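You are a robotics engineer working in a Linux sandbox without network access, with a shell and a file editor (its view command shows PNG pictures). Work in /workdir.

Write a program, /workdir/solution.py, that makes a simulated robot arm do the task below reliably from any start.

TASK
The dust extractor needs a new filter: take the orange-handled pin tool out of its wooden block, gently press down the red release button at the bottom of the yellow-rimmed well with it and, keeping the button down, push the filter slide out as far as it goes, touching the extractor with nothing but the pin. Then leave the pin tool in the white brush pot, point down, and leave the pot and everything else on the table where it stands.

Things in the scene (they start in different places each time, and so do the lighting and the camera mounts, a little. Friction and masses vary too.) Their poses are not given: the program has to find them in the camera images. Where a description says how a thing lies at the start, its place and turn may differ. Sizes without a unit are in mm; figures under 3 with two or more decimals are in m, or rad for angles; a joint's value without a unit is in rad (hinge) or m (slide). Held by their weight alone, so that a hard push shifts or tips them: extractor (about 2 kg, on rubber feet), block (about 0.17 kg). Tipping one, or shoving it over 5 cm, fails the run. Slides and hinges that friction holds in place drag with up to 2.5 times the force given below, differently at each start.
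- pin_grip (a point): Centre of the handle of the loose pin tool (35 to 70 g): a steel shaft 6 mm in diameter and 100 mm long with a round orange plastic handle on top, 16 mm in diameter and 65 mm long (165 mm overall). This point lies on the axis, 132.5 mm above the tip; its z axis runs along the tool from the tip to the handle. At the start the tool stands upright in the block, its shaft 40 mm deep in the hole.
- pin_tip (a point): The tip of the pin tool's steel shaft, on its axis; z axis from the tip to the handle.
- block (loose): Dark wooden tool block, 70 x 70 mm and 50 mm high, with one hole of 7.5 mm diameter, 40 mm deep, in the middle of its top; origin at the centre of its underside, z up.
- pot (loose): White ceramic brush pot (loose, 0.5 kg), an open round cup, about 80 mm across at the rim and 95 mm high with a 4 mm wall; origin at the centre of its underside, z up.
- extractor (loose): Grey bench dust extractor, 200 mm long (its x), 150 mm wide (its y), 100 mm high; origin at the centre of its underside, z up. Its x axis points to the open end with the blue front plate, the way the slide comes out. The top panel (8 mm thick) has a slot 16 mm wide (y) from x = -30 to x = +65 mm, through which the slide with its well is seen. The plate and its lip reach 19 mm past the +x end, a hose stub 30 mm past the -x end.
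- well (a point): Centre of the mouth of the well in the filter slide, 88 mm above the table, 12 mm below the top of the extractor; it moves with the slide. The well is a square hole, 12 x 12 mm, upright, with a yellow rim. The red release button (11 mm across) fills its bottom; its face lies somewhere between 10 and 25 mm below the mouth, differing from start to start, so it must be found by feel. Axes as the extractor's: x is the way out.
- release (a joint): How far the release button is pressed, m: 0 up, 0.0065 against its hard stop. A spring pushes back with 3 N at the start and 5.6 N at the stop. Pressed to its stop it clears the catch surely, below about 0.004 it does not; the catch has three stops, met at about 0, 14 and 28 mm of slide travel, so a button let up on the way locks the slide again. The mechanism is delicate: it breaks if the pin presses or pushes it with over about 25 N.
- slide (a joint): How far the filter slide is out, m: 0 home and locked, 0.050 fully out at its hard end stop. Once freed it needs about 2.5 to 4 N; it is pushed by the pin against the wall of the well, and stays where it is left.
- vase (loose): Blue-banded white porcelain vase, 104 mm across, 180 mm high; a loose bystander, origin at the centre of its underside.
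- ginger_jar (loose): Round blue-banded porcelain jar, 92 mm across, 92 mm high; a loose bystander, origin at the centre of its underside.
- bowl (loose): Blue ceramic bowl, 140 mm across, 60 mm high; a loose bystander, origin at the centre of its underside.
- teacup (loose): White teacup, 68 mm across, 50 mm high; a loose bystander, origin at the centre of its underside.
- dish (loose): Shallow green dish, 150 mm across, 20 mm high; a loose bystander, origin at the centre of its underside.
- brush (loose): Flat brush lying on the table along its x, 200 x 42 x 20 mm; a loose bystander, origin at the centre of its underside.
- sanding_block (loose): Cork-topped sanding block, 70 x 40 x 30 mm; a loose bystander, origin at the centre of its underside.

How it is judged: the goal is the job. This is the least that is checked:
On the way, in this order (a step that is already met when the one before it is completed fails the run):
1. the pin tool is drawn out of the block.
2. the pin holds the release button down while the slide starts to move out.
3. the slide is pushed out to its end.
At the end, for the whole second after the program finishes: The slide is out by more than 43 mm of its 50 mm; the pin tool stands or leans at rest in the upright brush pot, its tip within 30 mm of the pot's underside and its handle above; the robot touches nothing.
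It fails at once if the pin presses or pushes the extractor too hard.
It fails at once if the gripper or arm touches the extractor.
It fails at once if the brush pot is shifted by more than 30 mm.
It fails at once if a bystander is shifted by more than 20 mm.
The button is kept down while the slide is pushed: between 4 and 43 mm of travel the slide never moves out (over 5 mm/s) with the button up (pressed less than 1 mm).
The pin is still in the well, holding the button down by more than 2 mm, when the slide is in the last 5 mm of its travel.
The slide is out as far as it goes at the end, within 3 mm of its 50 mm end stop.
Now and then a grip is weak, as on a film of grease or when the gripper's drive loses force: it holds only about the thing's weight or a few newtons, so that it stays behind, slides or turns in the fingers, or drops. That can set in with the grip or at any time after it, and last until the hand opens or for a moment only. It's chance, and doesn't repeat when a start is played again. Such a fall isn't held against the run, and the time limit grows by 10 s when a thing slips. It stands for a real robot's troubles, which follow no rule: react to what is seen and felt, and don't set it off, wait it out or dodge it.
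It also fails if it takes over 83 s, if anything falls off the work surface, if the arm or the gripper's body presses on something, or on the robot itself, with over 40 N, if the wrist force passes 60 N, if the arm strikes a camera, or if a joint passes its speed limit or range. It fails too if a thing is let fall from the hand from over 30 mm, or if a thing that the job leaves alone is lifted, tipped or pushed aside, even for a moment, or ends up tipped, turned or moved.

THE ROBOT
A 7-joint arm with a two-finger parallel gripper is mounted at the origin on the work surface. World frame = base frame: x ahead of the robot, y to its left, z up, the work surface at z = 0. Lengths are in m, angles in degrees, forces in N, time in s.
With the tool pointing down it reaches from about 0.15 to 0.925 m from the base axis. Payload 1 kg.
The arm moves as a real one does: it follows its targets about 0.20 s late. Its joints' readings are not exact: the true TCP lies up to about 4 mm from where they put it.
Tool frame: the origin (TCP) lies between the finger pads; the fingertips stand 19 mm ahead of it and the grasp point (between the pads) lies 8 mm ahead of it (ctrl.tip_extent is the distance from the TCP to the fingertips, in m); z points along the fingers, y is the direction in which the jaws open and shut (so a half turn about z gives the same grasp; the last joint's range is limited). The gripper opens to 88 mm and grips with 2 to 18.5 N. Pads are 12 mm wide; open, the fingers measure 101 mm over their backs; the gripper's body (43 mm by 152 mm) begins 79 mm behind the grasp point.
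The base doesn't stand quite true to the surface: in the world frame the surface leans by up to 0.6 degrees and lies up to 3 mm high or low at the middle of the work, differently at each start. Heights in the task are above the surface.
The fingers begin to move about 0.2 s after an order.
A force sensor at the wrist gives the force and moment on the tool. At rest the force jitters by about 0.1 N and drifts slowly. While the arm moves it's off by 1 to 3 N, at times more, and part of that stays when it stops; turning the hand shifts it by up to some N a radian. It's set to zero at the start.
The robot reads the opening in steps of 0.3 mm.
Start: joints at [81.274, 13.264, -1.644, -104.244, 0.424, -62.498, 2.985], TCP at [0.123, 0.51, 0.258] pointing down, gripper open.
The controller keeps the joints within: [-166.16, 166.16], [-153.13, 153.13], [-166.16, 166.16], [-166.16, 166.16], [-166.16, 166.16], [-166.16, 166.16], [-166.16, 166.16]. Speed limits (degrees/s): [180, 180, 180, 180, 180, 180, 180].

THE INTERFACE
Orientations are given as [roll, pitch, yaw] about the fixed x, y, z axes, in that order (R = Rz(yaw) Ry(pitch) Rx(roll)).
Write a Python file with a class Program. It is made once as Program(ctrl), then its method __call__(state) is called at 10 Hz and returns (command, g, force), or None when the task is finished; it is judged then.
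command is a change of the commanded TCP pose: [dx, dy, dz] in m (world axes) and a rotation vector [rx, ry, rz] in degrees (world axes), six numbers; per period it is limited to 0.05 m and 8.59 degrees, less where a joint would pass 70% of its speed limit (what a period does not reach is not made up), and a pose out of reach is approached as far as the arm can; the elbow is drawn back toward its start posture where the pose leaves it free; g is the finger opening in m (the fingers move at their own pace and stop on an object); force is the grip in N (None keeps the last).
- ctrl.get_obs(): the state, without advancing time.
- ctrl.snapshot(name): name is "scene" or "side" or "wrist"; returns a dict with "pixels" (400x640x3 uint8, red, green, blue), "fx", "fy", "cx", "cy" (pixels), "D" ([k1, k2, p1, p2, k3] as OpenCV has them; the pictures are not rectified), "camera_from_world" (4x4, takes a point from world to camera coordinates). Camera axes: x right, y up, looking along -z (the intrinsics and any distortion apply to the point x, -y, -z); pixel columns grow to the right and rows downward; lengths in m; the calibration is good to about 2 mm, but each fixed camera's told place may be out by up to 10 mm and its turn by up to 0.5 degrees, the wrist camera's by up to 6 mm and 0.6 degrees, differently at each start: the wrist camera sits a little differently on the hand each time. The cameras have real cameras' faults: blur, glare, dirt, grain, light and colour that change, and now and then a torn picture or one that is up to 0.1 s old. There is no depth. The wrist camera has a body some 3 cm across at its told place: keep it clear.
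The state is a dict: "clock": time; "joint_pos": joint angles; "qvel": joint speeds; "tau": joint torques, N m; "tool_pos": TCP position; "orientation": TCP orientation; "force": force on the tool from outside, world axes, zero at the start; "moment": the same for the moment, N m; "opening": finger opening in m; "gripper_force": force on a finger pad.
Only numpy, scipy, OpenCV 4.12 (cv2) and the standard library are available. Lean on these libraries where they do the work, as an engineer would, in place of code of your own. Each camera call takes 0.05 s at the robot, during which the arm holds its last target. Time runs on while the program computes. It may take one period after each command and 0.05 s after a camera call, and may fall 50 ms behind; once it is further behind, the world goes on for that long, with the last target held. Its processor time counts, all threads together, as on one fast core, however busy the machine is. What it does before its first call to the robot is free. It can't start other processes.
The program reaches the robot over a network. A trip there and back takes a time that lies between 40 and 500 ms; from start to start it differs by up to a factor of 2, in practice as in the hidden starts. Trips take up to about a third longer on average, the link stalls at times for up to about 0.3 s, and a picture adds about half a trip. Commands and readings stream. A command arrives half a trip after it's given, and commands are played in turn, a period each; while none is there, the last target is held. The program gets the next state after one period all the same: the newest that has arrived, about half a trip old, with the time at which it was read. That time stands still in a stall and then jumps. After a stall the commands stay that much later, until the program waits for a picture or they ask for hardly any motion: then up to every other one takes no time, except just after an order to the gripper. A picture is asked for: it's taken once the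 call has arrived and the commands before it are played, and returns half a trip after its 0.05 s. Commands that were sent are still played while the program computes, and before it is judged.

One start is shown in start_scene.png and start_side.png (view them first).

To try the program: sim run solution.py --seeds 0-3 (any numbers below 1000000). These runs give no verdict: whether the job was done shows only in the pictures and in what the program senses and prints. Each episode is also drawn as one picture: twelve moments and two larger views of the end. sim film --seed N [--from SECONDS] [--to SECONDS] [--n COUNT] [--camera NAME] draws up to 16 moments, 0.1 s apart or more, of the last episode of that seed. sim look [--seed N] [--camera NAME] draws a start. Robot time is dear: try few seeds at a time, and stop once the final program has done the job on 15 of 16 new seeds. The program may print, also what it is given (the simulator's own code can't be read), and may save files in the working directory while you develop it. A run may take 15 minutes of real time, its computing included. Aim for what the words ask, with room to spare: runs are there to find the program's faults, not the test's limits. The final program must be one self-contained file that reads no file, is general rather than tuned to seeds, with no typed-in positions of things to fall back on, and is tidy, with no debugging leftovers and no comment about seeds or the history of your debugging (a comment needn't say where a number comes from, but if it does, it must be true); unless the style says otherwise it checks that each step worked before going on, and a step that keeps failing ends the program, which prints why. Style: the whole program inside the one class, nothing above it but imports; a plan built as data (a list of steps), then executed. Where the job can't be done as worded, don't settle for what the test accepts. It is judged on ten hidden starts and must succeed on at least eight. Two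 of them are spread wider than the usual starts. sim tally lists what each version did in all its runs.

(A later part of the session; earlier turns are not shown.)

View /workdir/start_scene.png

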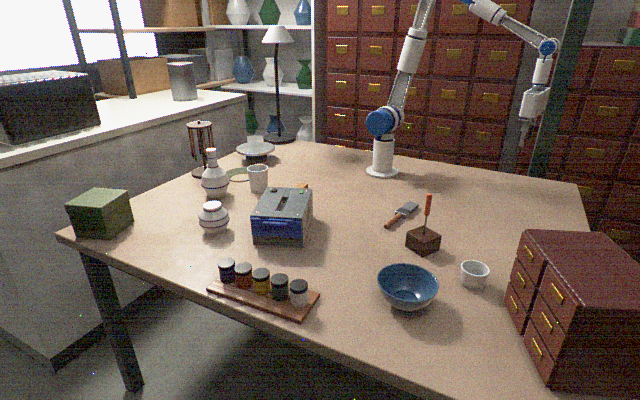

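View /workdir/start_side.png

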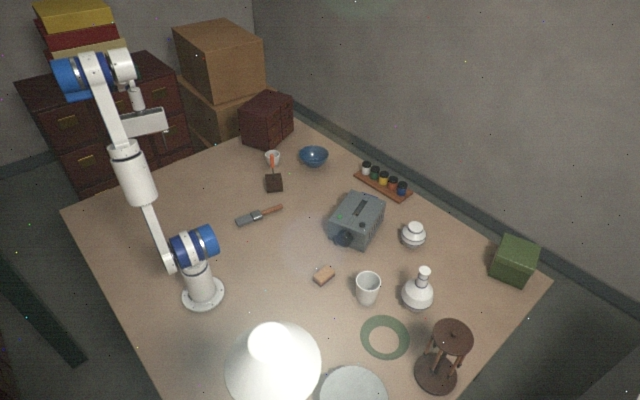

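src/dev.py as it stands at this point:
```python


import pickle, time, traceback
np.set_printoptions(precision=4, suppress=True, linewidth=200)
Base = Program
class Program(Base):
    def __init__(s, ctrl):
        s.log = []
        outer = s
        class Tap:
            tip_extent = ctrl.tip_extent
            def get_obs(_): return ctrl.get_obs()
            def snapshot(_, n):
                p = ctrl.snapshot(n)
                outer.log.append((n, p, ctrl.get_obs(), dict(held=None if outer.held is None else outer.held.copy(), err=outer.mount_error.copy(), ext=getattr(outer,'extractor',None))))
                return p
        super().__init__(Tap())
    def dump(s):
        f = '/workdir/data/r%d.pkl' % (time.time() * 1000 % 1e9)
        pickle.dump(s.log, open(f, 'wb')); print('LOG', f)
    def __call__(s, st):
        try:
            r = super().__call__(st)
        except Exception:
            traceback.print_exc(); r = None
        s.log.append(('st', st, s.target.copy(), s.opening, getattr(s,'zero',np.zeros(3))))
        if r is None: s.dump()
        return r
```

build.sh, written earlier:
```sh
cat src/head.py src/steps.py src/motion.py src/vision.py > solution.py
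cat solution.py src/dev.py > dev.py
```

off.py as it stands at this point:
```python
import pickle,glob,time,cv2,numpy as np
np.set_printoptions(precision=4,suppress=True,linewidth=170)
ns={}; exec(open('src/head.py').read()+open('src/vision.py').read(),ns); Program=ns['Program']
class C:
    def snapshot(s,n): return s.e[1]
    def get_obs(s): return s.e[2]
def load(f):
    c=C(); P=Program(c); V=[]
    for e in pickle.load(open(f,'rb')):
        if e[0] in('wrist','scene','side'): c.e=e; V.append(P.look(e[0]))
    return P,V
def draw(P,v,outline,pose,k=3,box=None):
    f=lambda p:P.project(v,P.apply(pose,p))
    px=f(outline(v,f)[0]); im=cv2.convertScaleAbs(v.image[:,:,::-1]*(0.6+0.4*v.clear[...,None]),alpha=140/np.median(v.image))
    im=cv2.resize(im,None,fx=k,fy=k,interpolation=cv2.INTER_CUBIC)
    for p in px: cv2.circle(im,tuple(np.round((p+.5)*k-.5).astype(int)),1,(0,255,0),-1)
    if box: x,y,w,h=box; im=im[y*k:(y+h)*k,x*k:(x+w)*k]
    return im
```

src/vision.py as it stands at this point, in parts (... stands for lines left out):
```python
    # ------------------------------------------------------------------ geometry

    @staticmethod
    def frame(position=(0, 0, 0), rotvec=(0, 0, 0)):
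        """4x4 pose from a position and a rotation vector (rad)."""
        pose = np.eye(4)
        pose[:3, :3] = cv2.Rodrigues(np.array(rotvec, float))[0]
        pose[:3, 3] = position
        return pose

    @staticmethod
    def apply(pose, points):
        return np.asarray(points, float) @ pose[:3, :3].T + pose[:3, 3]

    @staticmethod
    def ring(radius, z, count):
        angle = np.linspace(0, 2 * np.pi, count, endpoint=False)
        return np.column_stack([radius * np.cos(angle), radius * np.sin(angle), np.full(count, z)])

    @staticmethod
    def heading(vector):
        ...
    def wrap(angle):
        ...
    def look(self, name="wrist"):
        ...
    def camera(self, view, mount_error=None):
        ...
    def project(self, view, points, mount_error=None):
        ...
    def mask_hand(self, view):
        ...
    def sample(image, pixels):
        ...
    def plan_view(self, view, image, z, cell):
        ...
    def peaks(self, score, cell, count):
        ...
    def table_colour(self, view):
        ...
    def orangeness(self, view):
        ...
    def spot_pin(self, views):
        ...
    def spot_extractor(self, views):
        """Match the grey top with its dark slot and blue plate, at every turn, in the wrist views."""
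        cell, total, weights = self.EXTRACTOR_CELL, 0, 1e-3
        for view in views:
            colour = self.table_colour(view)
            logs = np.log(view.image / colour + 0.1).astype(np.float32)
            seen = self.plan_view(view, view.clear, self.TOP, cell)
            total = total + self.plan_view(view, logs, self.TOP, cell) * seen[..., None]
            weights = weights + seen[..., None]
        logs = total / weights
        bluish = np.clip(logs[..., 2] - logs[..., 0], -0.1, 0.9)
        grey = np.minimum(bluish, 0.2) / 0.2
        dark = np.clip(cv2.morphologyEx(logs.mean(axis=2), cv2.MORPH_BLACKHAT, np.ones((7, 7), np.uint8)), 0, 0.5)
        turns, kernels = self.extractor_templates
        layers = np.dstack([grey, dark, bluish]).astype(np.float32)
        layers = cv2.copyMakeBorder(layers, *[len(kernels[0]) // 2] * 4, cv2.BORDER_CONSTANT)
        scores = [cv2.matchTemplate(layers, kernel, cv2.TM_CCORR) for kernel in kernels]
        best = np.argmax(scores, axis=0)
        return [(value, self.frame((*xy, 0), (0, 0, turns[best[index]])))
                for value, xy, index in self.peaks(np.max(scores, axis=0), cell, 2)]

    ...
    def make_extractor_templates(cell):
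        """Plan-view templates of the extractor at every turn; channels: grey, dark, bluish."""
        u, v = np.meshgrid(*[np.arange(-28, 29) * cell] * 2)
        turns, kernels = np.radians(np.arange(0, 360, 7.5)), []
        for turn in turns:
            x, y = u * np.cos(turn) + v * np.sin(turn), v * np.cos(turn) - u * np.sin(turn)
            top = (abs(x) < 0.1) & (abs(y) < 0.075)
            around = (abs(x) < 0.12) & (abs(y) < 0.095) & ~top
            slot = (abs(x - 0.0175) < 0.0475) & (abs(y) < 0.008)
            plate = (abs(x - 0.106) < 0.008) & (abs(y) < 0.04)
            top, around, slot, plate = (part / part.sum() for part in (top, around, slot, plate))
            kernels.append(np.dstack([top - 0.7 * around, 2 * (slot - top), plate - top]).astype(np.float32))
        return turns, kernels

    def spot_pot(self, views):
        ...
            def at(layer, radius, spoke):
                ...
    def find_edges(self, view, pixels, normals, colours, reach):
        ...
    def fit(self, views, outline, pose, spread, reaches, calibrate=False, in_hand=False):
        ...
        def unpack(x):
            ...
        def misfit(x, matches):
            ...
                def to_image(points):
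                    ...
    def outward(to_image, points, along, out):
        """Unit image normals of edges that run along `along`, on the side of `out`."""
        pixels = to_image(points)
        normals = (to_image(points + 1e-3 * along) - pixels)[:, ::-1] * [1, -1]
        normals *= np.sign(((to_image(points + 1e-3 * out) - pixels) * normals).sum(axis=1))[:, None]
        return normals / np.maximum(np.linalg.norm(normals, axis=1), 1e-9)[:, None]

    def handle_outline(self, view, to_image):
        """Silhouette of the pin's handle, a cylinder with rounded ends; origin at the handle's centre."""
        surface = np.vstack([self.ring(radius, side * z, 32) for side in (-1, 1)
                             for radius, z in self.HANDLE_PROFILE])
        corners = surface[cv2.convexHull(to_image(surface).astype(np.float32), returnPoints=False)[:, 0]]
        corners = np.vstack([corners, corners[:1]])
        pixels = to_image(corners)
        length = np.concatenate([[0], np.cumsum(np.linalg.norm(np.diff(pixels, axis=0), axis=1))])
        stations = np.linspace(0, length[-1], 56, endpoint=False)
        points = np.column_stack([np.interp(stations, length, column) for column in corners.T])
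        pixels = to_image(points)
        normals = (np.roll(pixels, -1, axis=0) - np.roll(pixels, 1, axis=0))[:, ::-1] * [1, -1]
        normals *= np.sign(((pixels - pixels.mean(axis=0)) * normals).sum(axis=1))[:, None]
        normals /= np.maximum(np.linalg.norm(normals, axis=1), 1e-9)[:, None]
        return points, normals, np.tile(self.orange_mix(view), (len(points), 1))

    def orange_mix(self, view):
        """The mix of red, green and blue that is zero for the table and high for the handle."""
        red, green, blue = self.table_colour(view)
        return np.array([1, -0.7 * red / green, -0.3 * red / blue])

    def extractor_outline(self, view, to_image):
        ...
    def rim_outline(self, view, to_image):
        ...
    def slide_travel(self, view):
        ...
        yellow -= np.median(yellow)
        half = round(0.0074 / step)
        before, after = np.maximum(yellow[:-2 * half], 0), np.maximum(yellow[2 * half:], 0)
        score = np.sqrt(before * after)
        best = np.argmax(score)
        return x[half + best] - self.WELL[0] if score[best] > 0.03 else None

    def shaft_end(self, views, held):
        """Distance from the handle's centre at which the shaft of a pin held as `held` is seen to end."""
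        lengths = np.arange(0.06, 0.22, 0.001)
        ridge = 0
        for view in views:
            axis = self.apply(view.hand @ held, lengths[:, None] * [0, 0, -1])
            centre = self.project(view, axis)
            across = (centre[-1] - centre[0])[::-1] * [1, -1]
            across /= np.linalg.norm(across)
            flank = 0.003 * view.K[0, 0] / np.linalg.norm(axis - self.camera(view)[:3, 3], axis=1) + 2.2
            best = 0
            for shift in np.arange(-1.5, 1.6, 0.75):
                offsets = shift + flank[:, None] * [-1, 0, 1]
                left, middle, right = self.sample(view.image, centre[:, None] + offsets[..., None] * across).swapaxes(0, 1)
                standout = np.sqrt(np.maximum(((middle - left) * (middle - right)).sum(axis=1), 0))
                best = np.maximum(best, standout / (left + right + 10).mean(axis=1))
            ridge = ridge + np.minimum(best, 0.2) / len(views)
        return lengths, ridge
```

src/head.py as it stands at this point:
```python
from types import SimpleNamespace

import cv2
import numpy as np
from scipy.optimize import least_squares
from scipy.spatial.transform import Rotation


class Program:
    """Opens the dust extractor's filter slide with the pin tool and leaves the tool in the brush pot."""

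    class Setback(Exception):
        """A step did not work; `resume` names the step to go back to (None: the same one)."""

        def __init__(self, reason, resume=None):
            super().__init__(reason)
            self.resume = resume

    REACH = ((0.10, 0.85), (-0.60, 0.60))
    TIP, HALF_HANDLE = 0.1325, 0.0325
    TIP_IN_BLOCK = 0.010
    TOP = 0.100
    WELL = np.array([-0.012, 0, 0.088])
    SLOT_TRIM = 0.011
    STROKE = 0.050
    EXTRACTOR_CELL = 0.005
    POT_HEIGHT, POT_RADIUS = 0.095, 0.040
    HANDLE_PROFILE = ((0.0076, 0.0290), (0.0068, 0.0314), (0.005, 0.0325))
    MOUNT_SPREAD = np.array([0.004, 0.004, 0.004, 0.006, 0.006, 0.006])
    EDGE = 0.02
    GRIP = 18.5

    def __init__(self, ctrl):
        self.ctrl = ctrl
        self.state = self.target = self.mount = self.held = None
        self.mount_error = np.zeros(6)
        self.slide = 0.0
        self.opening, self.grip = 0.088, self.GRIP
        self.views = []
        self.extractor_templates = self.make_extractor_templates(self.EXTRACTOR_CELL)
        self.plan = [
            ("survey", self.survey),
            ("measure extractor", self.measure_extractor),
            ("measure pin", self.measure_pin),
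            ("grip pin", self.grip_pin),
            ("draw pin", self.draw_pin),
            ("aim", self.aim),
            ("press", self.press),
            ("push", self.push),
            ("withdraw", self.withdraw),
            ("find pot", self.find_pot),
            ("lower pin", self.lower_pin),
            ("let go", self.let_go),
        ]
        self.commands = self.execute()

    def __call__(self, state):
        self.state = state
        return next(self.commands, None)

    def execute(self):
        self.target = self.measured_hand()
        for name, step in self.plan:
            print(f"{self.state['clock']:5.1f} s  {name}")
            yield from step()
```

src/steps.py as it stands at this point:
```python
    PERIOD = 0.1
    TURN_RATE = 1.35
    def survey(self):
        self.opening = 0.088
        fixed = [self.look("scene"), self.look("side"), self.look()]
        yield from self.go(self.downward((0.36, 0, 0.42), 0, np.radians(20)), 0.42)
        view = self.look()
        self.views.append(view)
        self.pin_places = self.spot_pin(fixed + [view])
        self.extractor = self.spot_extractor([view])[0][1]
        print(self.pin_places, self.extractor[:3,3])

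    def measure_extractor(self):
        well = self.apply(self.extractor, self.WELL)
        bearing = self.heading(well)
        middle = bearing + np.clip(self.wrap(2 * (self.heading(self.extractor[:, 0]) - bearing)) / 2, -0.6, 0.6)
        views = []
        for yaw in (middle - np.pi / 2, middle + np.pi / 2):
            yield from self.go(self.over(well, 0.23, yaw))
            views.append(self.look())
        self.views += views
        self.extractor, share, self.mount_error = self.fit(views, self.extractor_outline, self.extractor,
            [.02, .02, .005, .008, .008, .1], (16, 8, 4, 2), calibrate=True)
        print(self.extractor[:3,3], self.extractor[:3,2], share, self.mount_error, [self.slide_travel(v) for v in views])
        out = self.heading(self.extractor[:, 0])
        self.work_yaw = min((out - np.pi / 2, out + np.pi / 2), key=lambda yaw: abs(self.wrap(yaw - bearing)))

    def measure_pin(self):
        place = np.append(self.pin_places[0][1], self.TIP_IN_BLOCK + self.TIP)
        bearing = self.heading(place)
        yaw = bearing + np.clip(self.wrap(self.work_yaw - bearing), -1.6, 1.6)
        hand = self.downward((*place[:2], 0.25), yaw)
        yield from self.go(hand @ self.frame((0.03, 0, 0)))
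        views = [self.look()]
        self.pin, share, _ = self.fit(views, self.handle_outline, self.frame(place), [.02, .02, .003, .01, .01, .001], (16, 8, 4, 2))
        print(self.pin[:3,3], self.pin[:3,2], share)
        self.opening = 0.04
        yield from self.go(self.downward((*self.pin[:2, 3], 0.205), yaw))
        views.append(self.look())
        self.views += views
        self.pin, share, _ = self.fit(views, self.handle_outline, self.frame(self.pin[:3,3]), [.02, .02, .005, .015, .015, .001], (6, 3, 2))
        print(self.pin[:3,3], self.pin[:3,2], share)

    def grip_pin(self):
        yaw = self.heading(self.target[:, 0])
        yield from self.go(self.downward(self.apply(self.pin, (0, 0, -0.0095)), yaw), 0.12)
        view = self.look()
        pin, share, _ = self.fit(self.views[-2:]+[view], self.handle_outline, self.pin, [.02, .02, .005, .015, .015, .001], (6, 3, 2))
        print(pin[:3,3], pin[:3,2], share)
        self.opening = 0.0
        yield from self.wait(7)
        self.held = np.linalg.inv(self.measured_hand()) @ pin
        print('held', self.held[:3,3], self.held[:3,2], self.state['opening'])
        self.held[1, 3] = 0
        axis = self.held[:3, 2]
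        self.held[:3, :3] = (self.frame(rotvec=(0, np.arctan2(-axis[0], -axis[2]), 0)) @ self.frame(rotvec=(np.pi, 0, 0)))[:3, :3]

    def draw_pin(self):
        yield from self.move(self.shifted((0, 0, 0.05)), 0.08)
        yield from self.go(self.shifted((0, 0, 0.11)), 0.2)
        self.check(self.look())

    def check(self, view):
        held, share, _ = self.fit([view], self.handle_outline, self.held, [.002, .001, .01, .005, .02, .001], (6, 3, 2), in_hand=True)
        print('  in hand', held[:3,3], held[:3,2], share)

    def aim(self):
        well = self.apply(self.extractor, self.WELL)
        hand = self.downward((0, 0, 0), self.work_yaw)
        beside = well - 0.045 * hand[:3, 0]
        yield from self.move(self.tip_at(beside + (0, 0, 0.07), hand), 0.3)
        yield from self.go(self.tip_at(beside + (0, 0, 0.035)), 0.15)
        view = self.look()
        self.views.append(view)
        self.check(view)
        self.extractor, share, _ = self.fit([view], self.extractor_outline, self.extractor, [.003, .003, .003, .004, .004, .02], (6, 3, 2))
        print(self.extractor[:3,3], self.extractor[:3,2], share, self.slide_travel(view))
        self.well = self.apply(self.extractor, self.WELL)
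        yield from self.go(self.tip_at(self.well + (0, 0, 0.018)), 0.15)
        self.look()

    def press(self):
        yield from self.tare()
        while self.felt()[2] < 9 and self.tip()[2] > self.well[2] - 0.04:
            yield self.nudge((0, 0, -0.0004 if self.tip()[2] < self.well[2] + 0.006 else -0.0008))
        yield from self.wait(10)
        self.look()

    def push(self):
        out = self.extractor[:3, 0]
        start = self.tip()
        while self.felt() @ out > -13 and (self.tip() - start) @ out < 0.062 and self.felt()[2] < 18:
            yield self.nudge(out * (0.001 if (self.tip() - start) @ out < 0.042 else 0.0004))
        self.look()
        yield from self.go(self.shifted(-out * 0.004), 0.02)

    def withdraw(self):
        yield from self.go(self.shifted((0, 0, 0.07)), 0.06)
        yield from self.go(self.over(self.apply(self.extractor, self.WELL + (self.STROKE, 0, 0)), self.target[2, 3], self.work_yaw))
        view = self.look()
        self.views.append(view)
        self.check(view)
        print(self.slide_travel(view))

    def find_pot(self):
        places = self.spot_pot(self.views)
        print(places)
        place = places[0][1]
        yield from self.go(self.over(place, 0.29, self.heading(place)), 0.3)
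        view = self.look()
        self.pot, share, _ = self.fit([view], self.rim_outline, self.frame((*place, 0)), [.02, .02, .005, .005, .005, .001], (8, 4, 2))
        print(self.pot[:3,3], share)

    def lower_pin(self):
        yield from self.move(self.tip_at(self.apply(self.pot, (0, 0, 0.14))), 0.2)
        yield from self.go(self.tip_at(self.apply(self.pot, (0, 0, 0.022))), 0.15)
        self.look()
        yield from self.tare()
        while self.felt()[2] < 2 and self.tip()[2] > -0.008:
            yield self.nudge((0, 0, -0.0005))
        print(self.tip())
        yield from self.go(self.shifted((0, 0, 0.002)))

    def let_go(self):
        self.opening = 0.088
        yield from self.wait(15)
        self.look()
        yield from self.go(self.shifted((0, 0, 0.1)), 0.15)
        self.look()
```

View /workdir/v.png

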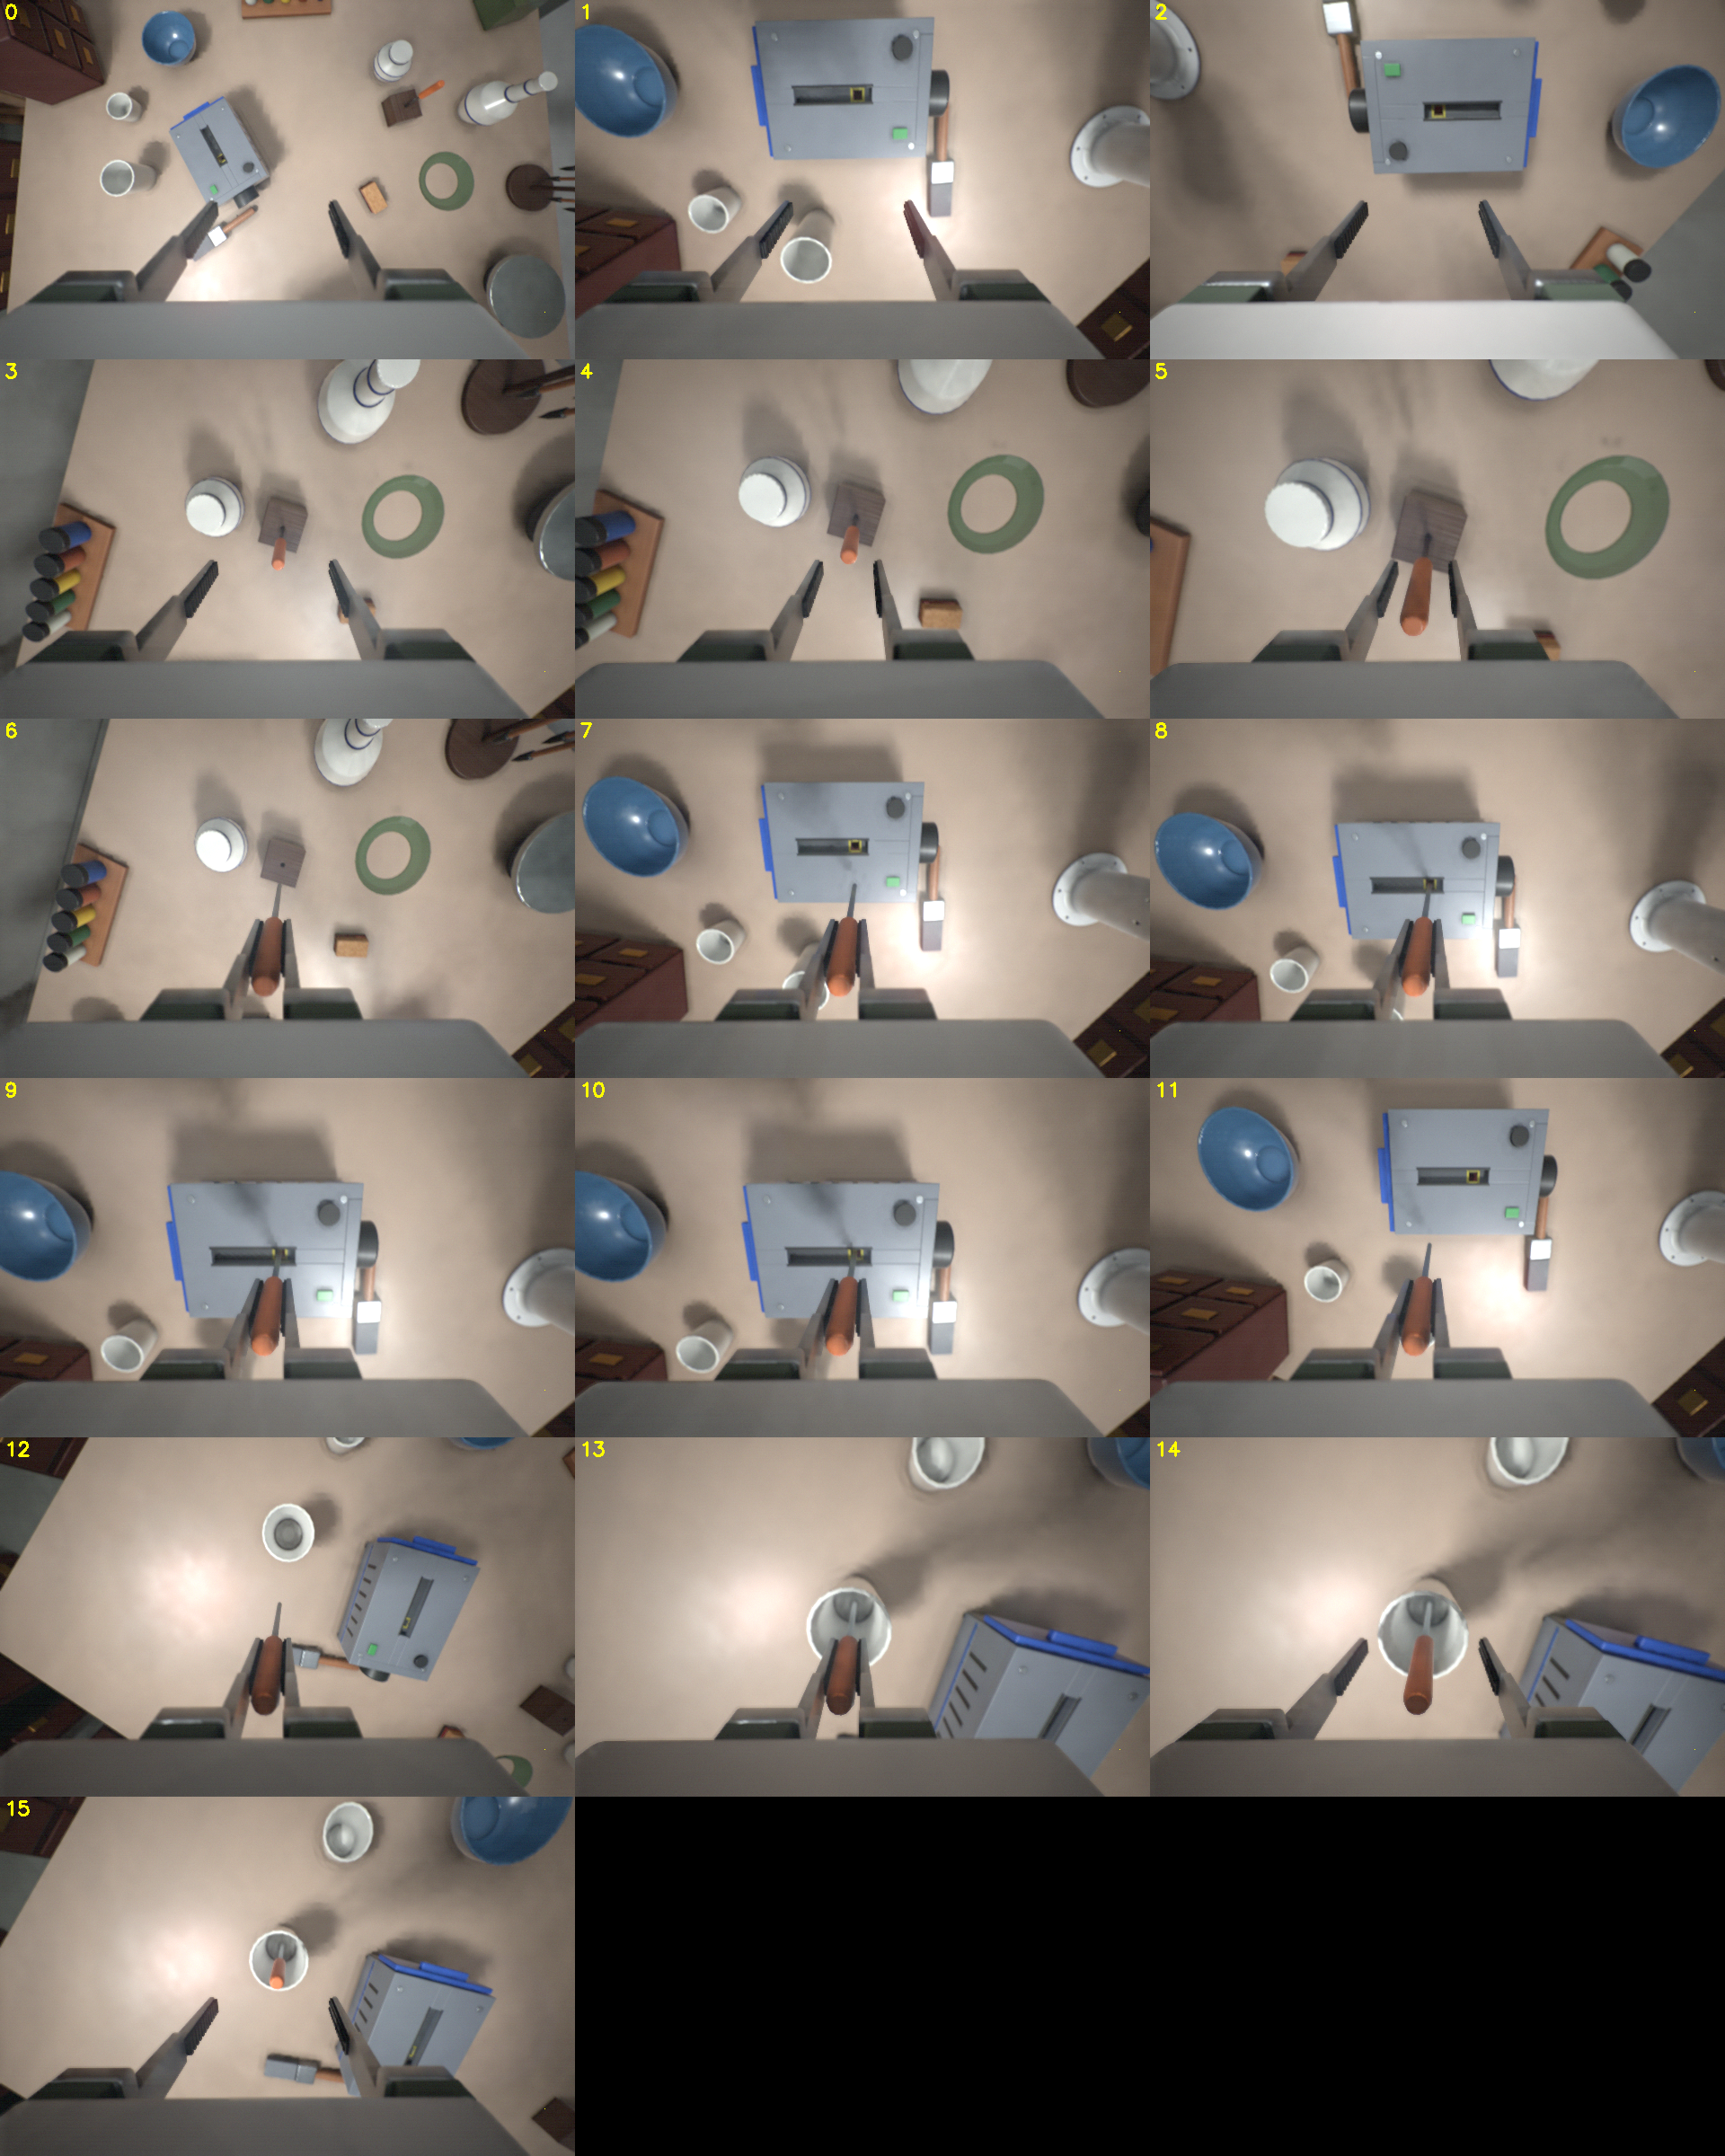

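```bash
cd /workdir; cat > off.py <<'E'
import pickle,glob,time,cv2,numpy as np
np.set_printoptions(precision=4,suppress=True,linewidth=170)
ns={}; exec(open('solution.py').read(),ns); Program=ns['Program']
class C:
    def snapshot(s,n): return s.e[1]
    def get_obs(s): return s.e[2]
def load(f):
    c=C(); P=Program(c); V=[]
    for e in pickle.load(open(f,'rb')):
        if e[0] in('wrist','scene','side'):
            c.e=e
            if len(e)>3: P.held=e[3]['held']; P.mount_error=e[3]['err']; P.extractor=e[3]['ext']
            v=P.look(e[0]); v.info=e[3] if len(e)>3 else None; v.t=e[2]['clock']; V.append(v)
    return P,V
def draw(P,v,outline,pose,k=3,box=None,extra=()):
    f=lambda p:P.project(v,P.apply(pose,p))
    px=list(f(outline(v,f)[0]))+[f(np.array(e)) for e in extra]; im=cv2.convertScaleAbs(v.image[:,:,::-1],alpha=140/np.median(v.image))
    im=cv2.resize(im,None,fx=k,fy=k,interpolation=cv2.INTER_CUBIC)
    for p in px: cv2.circle(im,tuple(np.round((p+.5)*k-.5).astype(int)),1,(0,255,0),-1)
    if box: x,y,w,h=box; im=im[y*k:(y+h)*k,x*k:(x+w)*k]
    return im
E
cat > t.py <<'E'
from off import *
P,V=load('data/r216576477.pkl'); ims=[]
for i in (9,10,14,15):
    v=V[i]; held,share,_=P.fit([v],P.handle_outline,P.held,[.002,.001,.01,.005,.02,.001],(6,3,2),in_hand=True)
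    l,r=P.shaft_end([v],held); print(np.round(r[40:110:2]*100).astype(int))
    ims.append(draw(P,v,P.handle_outline,v.hand@held,6,(265,165,70,160),[(0,0,-.1325)]))
cv2.imwrite('v.png',np.hstack(ims))
E
python3 t.py
```

View /workdir/v.png

```text
[20 20 20 20 20 20 20 20 20 20 20 20 20 20 20 20 20 20 20 17 12  8  4  2  1  1  0  0  0  0  0  1  1  1  1]
[20 20 20 20 20 20 20 20 20 20 20 20 20 20 20 20 20 20 20 20 20 18 14  9  6  4  3  2  2  2  2  2  2  2  2]
[20 20 20 20 20 20 20 20 20 20 20 20 20 20 20 20 20 20 20 20 20 20 18 12  8  5  3  1  1  1  0  0  0  0  0]
[20 20 20 20 20 20 20 20 20 20 20 20 20 20 20 20 20 20 20 20 20 20 20 20 20 19 14  9  4  2  0  0  0  0  0]
```

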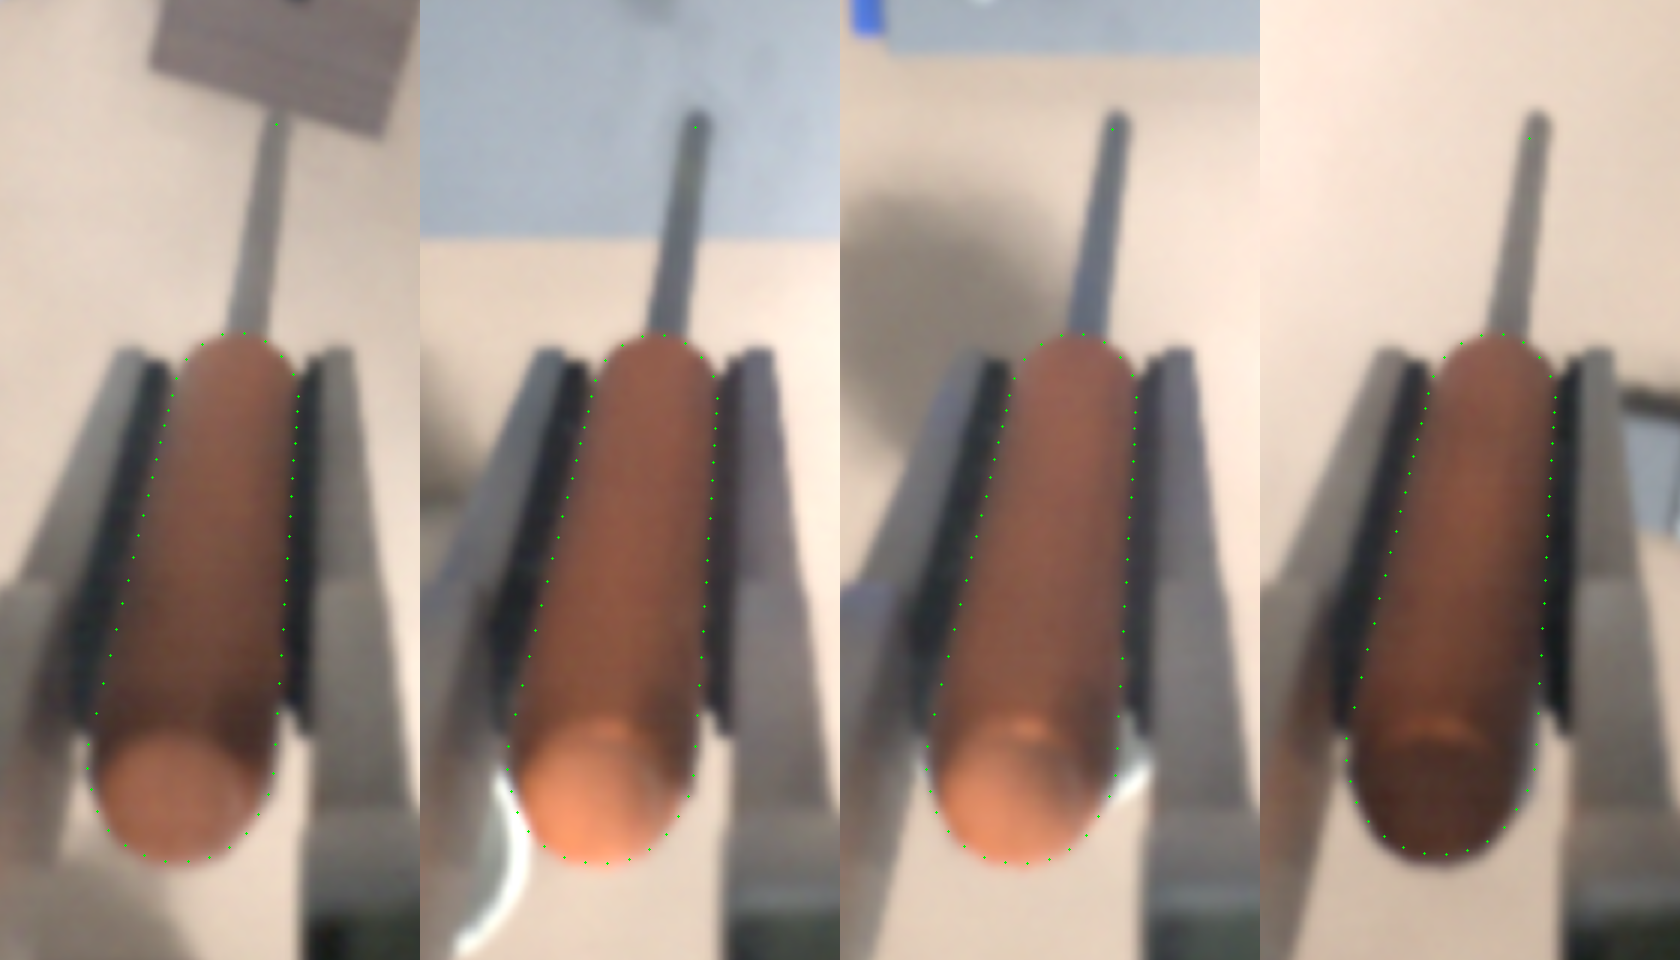

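```bash
cd /workdir; python3 - <<'E'
s=open('src/vision.py').read()
a=s.index("    def handle_outline"); b=s.index("    def orange_mix")
s=s[:a]+'''    @staticmethod
    def silhouette(to_image, surface, count):
        """Evenly spaced points on the outline of a convex solid, with their outward image normals."""
        corners = surface[cv2.convexHull(to_image(surface).astype(np.float32), returnPoints=False)[:, 0]]
        corners = np.vstack([corners, corners[:1]])
        length = np.concatenate([[0], np.cumsum(np.linalg.norm(np.diff(to_image(corners), axis=0), axis=1))])
        stations = np.linspace(0, length[-1], count, endpoint=False)
        points = np.column_stack([np.interp(stations, length, column) for column in corners.T])
        pixels = to_image(points)
        normals = (np.roll(pixels, -1, axis=0) - np.roll(pixels, 1, axis=0))[:, ::-1] * [1, -1]
        normals *= np.sign(((pixels - pixels.mean(axis=0)) * normals).sum(axis=1))[:, None]
        return points, normals / np.maximum(np.linalg.norm(normals, axis=1), 1e-9)[:, None]

    def handle_outline(self, view, to_image):
        """Outline of the pin's handle, a cylinder with rounded ends. The pin's origin is the handle's centre."""
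        surface = np.vstack([self.ring(radius, side * z, 32) for side in (-1, 1)
                             for radius, z in self.HANDLE_PROFILE])
        points, normals = self.silhouette(to_image, surface, 56)
        return points, normals, np.tile(self.orange_mix(view), (len(points), 1))

    def pin_outline(self, view, to_image):
        """Outline of the handle and of the shaft's lower half, densest round the tip."""
        surface = np.vstack([self.ring(0.003, z, 16) for z in (-self.TIP, -0.06)])
        points, normals = self.silhouette(to_image, surface, 200)
        at_tip = points[:, 2] < -self.TIP + 1e-4
        keep = at_tip | ((points[:, 2] < -0.07) & (np.arange(len(points)) % 6 == 0))
        shaft = points[keep], normals[keep], np.zeros((keep.sum(), 3))
        return [np.vstack(part) for part in zip(self.handle_outline(view, to_image), shaft)]

'''+s[b:]
s=s[:s.index("\n    def shaft_end")]
a=s.index("        turns, kernels = self.extractor_templates"); b=s.index("        best = np.argmax(scores")
s=s[:a]+'''        turns, spectra = self.extractor_templates
        spectrum = fft.rfft2(np.array([grey, dark, bluish], np.float32), self.SPECTRUM)
        scores = fft.irfft2((spectra * spectrum).sum(axis=1), self.SPECTRUM)[:, :len(grey), :grey.shape[1]]
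'''+s[b:]
s=s.replace('''    @staticmethod
    def make_extractor_templates(cell):
        """Plan-view templates of the extractor at every turn; channels: grey, dark, bluish."""
        u, v = np.meshgrid(*[np.arange(-28, 29) * cell] * 2)
''','''    def make_extractor_templates(self):
        """Spectra of plan-view templates of the extractor at every turn; layers: grey, dark, bluish."""
        v, u = np.meshgrid(*[fft.fftfreq(size) * size * self.EXTRACTOR_CELL for size in self.SPECTRUM], indexing="ij")
''').replace('''            kernels.append(np.dstack([top - 0.7 * around, 2 * (slot - top), plate - top]).astype(np.float32))
        return turns, kernels''','''            kernels.append([top - 0.7 * around, 2 * (slot - top), plate - top])
        return turns, fft.rfft2(np.array(kernels, np.float32)).conj()''')
open('src/vision.py','w').write(s)
s=open('src/head.py').read()
s=s.replace("from scipy.optimize","from scipy import fft\nfrom scipy.optimize").replace("    EXTRACTOR_CELL = 0.005\n","    EXTRACTOR_CELL, SPECTRUM = 0.005, (270, 180)\n").replace("templates(self.EXTRACTOR_CELL)","templates()")
open('src/head.py','w').write(s)

s=open('src/steps.py').read()
a=s.index("    def measure_pin"); b=s.index("    def withdraw")
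s=s[:a]+'''    def measure_pin(self):
        place = np.append(self.pin_places[0][1], self.TIP_IN_BLOCK + self.TIP)
        bearing = self.heading(place)
        yaw = bearing + np.clip(self.wrap(self.work_yaw - bearing), -1.6, 1.6)
        hand = self.downward((*place[:2], 0.225), yaw)
        yield from self.go(hand @ self.frame((-0.03, 0, 0)), 0.45)
        self.views.append(self.look())
        self.pin, share, _ = self.fit(self.views[-1:], self.handle_outline, self.frame(place), [.02, .02, .002, .004, .004, .001], (16, 8, 4, 2))
        print(self.pin[:3,3], self.pin[:3,2], share)
        self.opening = 0.044
        yield from self.move(self.downward((*self.pin[:2, 3], 0.205), yaw))

    def grip_pin(self):
        yaw = self.heading(self.target[:, 0])
        yield from self.go(self.downward(self.apply(self.pin, (0, 0, -0.0095)), yaw), 0.15)
        view = self.look()
        view.clear[:] = 1
        pin, share, _ = self.fit(self.views[-1:]+[view], self.handle_outline, self.pin, [.02, .02, .005, .008, .008, .001], (12, 6, 3, 2))
        print(pin[:3,3], pin[:3,2], share)
        error = self.apply(pin, (0, 0, -0.0095)) - self.measured_hand()[:3, 3]
        print('grip error', error)
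        if np.linalg.norm(error * [1, 1, 0.3]) > 0.0012:
            yield from self.go(self.shifted(error))
        self.opening = 0.0
        yield from self.wait(7)
        self.held = np.linalg.inv(self.measured_hand()) @ pin
        print('held', self.held[:3,3], self.held[:3,2], self.state['opening'])
        self.held[1, 3] = 0
        axis = self.held[:3, 2]
        self.held[:3, :3] = (self.frame(rotvec=(0, np.arctan2(-axis[0], -axis[2]), 0)) @ self.frame(rotvec=(np.pi, 0, 0)))[:3, :3]

    def draw_pin(self):
        yield from self.move(self.shifted((0, 0, 0.16)), 0.18, 0.7)
        yield from self.settle()
        self.check(self.look())

    def check(self, view):
        held, share, _ = self.fit([view], self.pin_outline, self.held, [.001, .001, .01, .005, .02, .001], (6, 3, 2), in_hand=True)
        print('  in hand', held[:3,3], held[:3,2], 'tip', self.apply(held,(0,0,-self.TIP)), share)
        if share > 0.6: self.held = held

    def aim(self):
        well = self.apply(self.extractor, self.WELL)
        hand = self.downward((0, 0, 0), self.work_yaw)
        beside = well - 0.04 * hand[:3, 0]
        yield from self.go(self.tip_at(beside + (0, 0, 0.055), hand), 0.35)
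        view = self.look()
        self.views.append(view)
        self.check(view)
        self.extractor, share, _ = self.fit([view], self.extractor_outline, self.extractor, [.003, .003, .003, .004, .004, .02], (6, 3, 2))
        print(self.extractor[:3,3], self.extractor[:3,2], share, self.slide_travel(view))
        self.well = self.apply(self.extractor, self.WELL)
        yield from self.go(self.tip_at(self.well + (0, 0, 0.016)), 0.15)

    def press(self):
        yield from self.tare()
        mouth = self.well[2]
        while self.felt()[2] < 1.8 and self.tip()[2] > mouth - 0.04:
            tip = self.tip()
            lead = 0.004 if tip[2] > mouth - 0.004 else 0.007
            aside = (self.well - tip) * [1, 1, 0] * (0.1 if tip[2] > mouth else 0)
            yield self.nudge(aside - [0, 0, np.clip(lead - (tip[2] - self.tip(self.target)[2]), 0, lead / 6)])
        touch = self.state["tool_pos"][2]
        print('depth', mouth - self.tip()[2], self.felt())
        for _ in range(25):
            gap = touch - 0.0075 - self.target[2, 3]
            yield self.nudge((0, 0, np.clip(gap, -0.001, 0.001)))
            if abs(gap) < 1e-4:
                break
        yield from self.wait(5)
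        for _ in range(20):
            if self.felt()[2] > 7.3:
                break
            yield self.nudge((0, 0, -0.0002))
        print('pressed', touch - self.state["tool_pos"][2], self.felt())

    def push(self):
        out = self.extractor[:3, 0]
        start = self.target[:3, 3].copy()
        drags = []
        for _ in range(120):
            felt = self.felt()
            travel = (self.tip() - self.well) @ out
            sent = (self.target[:3, 3] - start) @ out
            drag = -felt @ out
            if 0.015 < travel < 0.045:
                drags.append(drag)
            if drag > 14 or travel > 0.066 or (travel > 0.05 and drag > np.median(drags) + 2):
                break
            press = felt[2] - np.clip(felt[2], 8, 10)
            yield self.nudge(out * (0.0014 if sent < 0.05 else 0.0005) + [0, 0, np.clip(press * 4e-5, -1e-4, 3e-4)])
        print('pushed', travel, felt, np.median(drags))
        self.slide = 0.05
        yield from self.wait(3)
        self.look()
        yield from self.move(self.shifted(-out * ((self.tip(self.target) - self.well) @ out - 0.051)), 0.02)
        yield from self.wait(3)

'''+s[b:]
s=s.replace("""        yield from self.go(self.shifted((0, 0, 0.07)), 0.06)
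""","""        yield from self.move(self.shifted((0, 0, 0.08)), 0.12, 0.6)
""").replace("""        for yaw in (middle - np.pi / 2, middle + np.pi / 2):""","""        side = np.pi / 2 if self.heading(self.pin_places[0][1]) > middle else -np.pi / 2
        for yaw in (middle - side, middle + side):""").replace("""        self.work_yaw = min((out - np.pi / 2, out + np.pi / 2), key=lambda yaw: abs(self.wrap(yaw - bearing)))""",
"""        self.work_yaw = min((out - np.pi / 2, out + np.pi / 2), key=lambda yaw: abs(self.wrap(yaw - bearing - side / 3)))""").replace("-1.6, 1.6","-2, 2").replace("print(self.pin_places, self.extractor[:3,3])","print([(round(a,2),b) for a,b,c in self.pin_places], self.extractor[:3,3])").replace("print(places)","print([(round(a,2),b) for a,b,c in places])")
s=s.replace("self.over(place, 0.29, self.heading(place))","self.over(place, 0.29, self.heading(place) + np.clip(self.wrap(self.work_yaw - self.heading(place)), -1.6, 1.6))")
open('src/steps.py','w').write(s)
E
sh build.sh; sim run dev.py --seeds 0-3
```

```text
seed 0: ran (59.88 s, 0.33 s of it while the program computed)
  peaks (forces smoothed over 0.04 s; joint_speed as a share of its limit): {'wrist_N': 14.04, 'joint_speed': 0.59}
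  printed:
      0.0 s  survey
    [(0.29, array([ 0.568, -0.4  ])), (0.14, array([0.788, 0.572])), (0.13, array([0.768, 0.528]))] [ 0.465 -0.055  0.   ]
      4.6 s  measure extractor
    [ 0.4703 -0.0524  0.0034] [-0.0037 -0.0038  1.    ] 1.0 [-0.0022 -0.0047  0.0009  0.0011  0.0075  0.002 ] [np.float64(1.734723475976807e-17), np.float64(-0.0004999999999999831)]
     12.9 s  measure pin
    [ 0.5723 -0.4042  0.1423] [-0.0011  0.0009  1.    ] 0.9285714285714286
     16.9 s  grip pin
    [ 0.5718 -0.4042  0.1443] [-0.0054 -0.0079  1.    ] 0.9375
    grip error [-0.0005  0.0002  0.0016]
    held [ 0.0002  0.0006 -0.0117] [ 0.0102  0.0012 -0.9999] 0.015504
     19.2 s  draw pin
      in hand [ 0.0001  0.0009 -0.0116] [ 0.0073  0.0041 -1.    ] tip [-0.0009  0.0003  0.1209] 0.84
     21.5 s  aim
      in hand [-0.0001  0.0009 -0.0111] [ 0.0118  0.0051 -0.9999] tip [-0.0017  0.0002  0.1214] 0.91
    [ 0.4702 -0.0527  0.0037] [-0.0043 -0.0001  1.    ] 1.0 1.734723475976807e-17
     26.7 s  press
    depth 0.0193680090097125 [-0.4817  0.1991  3.1195]
    pressed 0.006364856059434459 [-0.6165  0.4741  7.4652]
     33.8 s  push
    pushed 0.05418323394678188 [-3.962   3.0357 10.6208] 2.9056766910934004
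     41.0 s  withdraw
      in hand [-0.001   0.0007 -0.0098] [ 0.0086  0.0032 -1.    ] tip [-0.0022  0.0003  0.1227] 0.91
    0.05000000000000006
     43.8 s  find pot
    [(0.54, array([0.448, 0.246])), (0.37, array([0.802, 0.027])), (0.3, array([ 0.79 , -0.039]))]
    [0.4489 0.2433 0.0014] 1.0
     47.6 s  lower pin
    [0.4491 0.2431 0.008 ]
     54.9 s  let go
    LOG /workdir/data/r217051301.pkl
seed 1: ran (64.51 s, 0.54 s of it while the program computed)
  peaks (forces smoothed over 0.04 s; joint_speed as a share of its limit): {'wrist_N': 15.31, 'joint_speed': 0.49}
  printed:
      0.0 s  survey
    [(0.31, array([ 0.56 , -0.316])), (0.14, array([0.728, 0.548])), (0.14, array([0.724, 0.5  ]))] [0.435 0.16  0.   ]
      5.0 s  measure extractor
    [0.4425 0.1549 0.0016] [ 0.006  -0.0054  1.    ] 0.9791666666666666 [ 0.0036 -0.0039 -0.0001 -0.0003  0.0051  0.0015] [np.float64(1.734723475976807e-17), np.float64(0.0005000000000000178)]
     14.3 s  measure pin
    [ 0.5607 -0.3175  0.1403] [0.0041 0.0014 1.    ] 0.9821428571428571
     18.5 s  grip pin
    [ 0.5612 -0.3179  0.1439] [ 0.0136 -0.0065  0.9999] 0.9375
    grip error [ 0.0003 -0.0009  0.0036]
    held [-0.0002  0.0002 -0.0086] [ 0.0144 -0.0085 -0.9999] 0.015504
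     21.8 s  draw pin
      in hand [-0.0026 -0.0002 -0.0055] [-0.0053 -0.0104 -0.9999] tip [-0.0019  0.0012  0.127 ] 0.8865979381443299
     24.1 s  aim
      in hand [-0.0029 -0.0002 -0.0055] [ 0.0003 -0.0095 -1.    ] tip [-0.0029  0.001   0.127 ] 0.9690721649484536
    [0.4422 0.1543 0.0016] [ 0.006  -0.0013  1.    ] 0.9829059829059829 0.0005000000000000178
     29.9 s  press
    depth 0.019254836558021987 [-0.4133 -0.1276  2.8489]
    pressed 0.006453352849726091 [-1.0006 -0.4322  7.3042]
     36.7 s  push
    pushed 0.05560143827644418 [-6.6214 -3.8502 11.6873] 5.562400719895789
     45.5 s  withdraw
      in hand [-0.0022 -0.0002 -0.0064] [ 0.0048 -0.0106 -0.9999] tip [-0.0028  0.0013  0.1261] 0.9381443298969072
    0.05050000000000006
     48.3 s  find pot
    [(0.66, array([0.385, 0.384])), (0.41, array([0.706, 0.534])), (0.36, array([0.553, 0.378]))]
    [ 0.3906  0.3902 -0.0011] 1.0
     51.7 s  lower pin
    [0.391  0.3904 0.0049]
     59.3 s  let go
    LOG /workdir/data/r217064153.pkl
seed 2: ran (64.44 s, 0.29 s of it while the program computed)
  peaks (forces smoothed over 0.04 s; joint_speed as a share of its limit): {'wrist_N': 14.99, 'joint_speed': 0.62}
  printed:
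      0.0 s  survey
    [(0.27, array([ 0.36, -0.42])), (0.15, array([0.78 , 0.564])), (0.14, array([0.828, 0.556]))] [0.485 0.075 0.   ]
      4.7 s  measure extractor
    [0.4902 0.0781 0.0004] [-0.0077 -0.0089  0.9999] 1.0 [-0.0003 -0.0055 -0.0013 -0.0008 -0.0039 -0.001 ] [np.float64(1.734723475976807e-17), np.float64(1.734723475976807e-17)]
     13.3 s  measure pin
    [ 0.3589 -0.4281  0.1375] [0.0004 0.0018 1.    ] 1.0
     17.4 s  grip pin
    [ 0.3589 -0.4279  0.138 ] [-0.0009  0.0037  1.    ] 0.9017857142857143
    grip error [-0.0003 -0.0002 -0.0003]
    held [-0.0003 -0.0001 -0.0094] [ 0.0043 -0.0026 -1.    ] 0.015504
     19.9 s  draw pin
      in hand [-0.0008 -0.0003 -0.0089] [ 0.0035 -0.0012 -1.    ] tip [-0.0013 -0.0002  0.1236] 0.9
     22.2 s  aim
      in hand [-0.0008 -0.0003 -0.0089] [ 0.0061 -0.0027 -1.    ] tip [-0.0016  0.      0.1236] 0.92
    [0.4906 0.0782 0.0008] [-0.0088 -0.0115  0.9999] 0.9914529914529915 1.734723475976807e-17
     28.8 s  press
    depth 0.02244917199773451 [-0.0091  0.3959  2.4059]
    pressed 0.006615975612563552 [-0.7949  0.2152  7.4376]
     37.2 s  push
    pushed 0.05418911425318045 [-4.9047  2.9967 11.0946] 3.6233044061250914
     44.7 s  withdraw
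      in hand [-0.0009 -0.0003 -0.0088] [ 0.0052 -0.0032 -1.    ] tip [-0.0016  0.0001  0.1237] 0.83
    0.04950000000000006
     47.6 s  find pot
    [(0.64, array([0.487, 0.435])), (0.35, array([0.79 , 0.063])), (0.31, array([0.559, 0.372]))]
    [0.4831 0.4329 0.0011] 1.0
     51.5 s  lower pin
    [0.4838 0.4337 0.0062]
     59.4 s  let go
    LOG /workdir/data/r217062652.pkl
seed 3: ran (58.58 s, 0.41 s of it while the program computed)
  peaks (forces smoothed over 0.04 s; joint_speed as a share of its limit): {'wrist_N': 15.49, 'joint_speed': 0.62}
  printed:
      0.0 s  survey
    [(0.32, array([ 0.476, -0.356])), (0.19, array([0.828, 0.556])), (0.18, array([0.78, 0.56]))] [ 0.445 -0.03   0.   ]
      4.6 s  measure extractor
    [ 0.4456 -0.0298  0.0001] [-0.017  -0.0106  0.9998] 1.0 [-0.0008 -0.0003 -0.      0.0025  0.0066  0.0018] [np.float64(-0.0004999999999999831), np.float64(1.734723475976807e-17)]
     13.3 s  measure pin
    [ 0.4743 -0.3603  0.1398] [-0.0023  0.0014  1.    ] 0.9464285714285714
     17.3 s  grip pin
    [ 0.4743 -0.3607  0.1429] [-0.0092 -0.0113  0.9999] 0.9464285714285714
    grip error [ 0.0001 -0.0003  0.0036]
    held [ 0.0004  0.0001 -0.0127] [ 0.0101  0.0106 -0.9999] 0.015504
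     19.8 s  draw pin
      in hand [ 0.0005  0.0003 -0.0135] [ 0.0087  0.0028 -1.    ] tip [-0.0007 -0.0001  0.119 ] 0.9207920792079208
     22.0 s  aim
      in hand [ 0.0003  0.0003 -0.0127] [ 0.0108  0.0033 -0.9999] tip [-0.0011 -0.0001  0.1198] 0.9108910891089109
    [ 0.4455 -0.0301 -0.0002] [-0.0195 -0.0072  0.9998] 1.0 1.734723475976807e-17
     26.8 s  press
    depth 0.018809135206447558 [-0.2636  0.0151  2.5283]
    pressed 0.006684979325122714 [-1.2897  0.0671  7.666 ]
     32.8 s  push
    pushed 0.054820276849067054 [-7.1549 -0.3058 11.5372] 4.703733095366417
     41.1 s  withdraw
      in hand [ 0.0005  0.0003 -0.0131] [ 0.0128 -0.0007 -0.9999] tip [-0.0012  0.0004  0.1194] 0.9306930693069307
    0.05050000000000006
     43.8 s  find pot
    [(0.57, array([0.487, 0.267])), (0.45, array([0.799, 0.006])), (0.35, array([ 0.802, -0.063]))]
    [ 0.4886  0.2673 -0.0019] 1.0
     47.3 s  lower pin
    [0.4888 0.2672 0.0075]
     53.7 s  let go
    LOG /workdir/data/r217014853.pkl
seed 0 drawn, picture: /workdir/pics/film_16_0.png
seed 1 drawn, picture: /workdir/pics/film_16_1.png
seed 2 drawn, picture: /workdir/pics/film_16_2.png
seed 3 drawn, picture: /workdir/pics/film_16_3.png
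4 run
```

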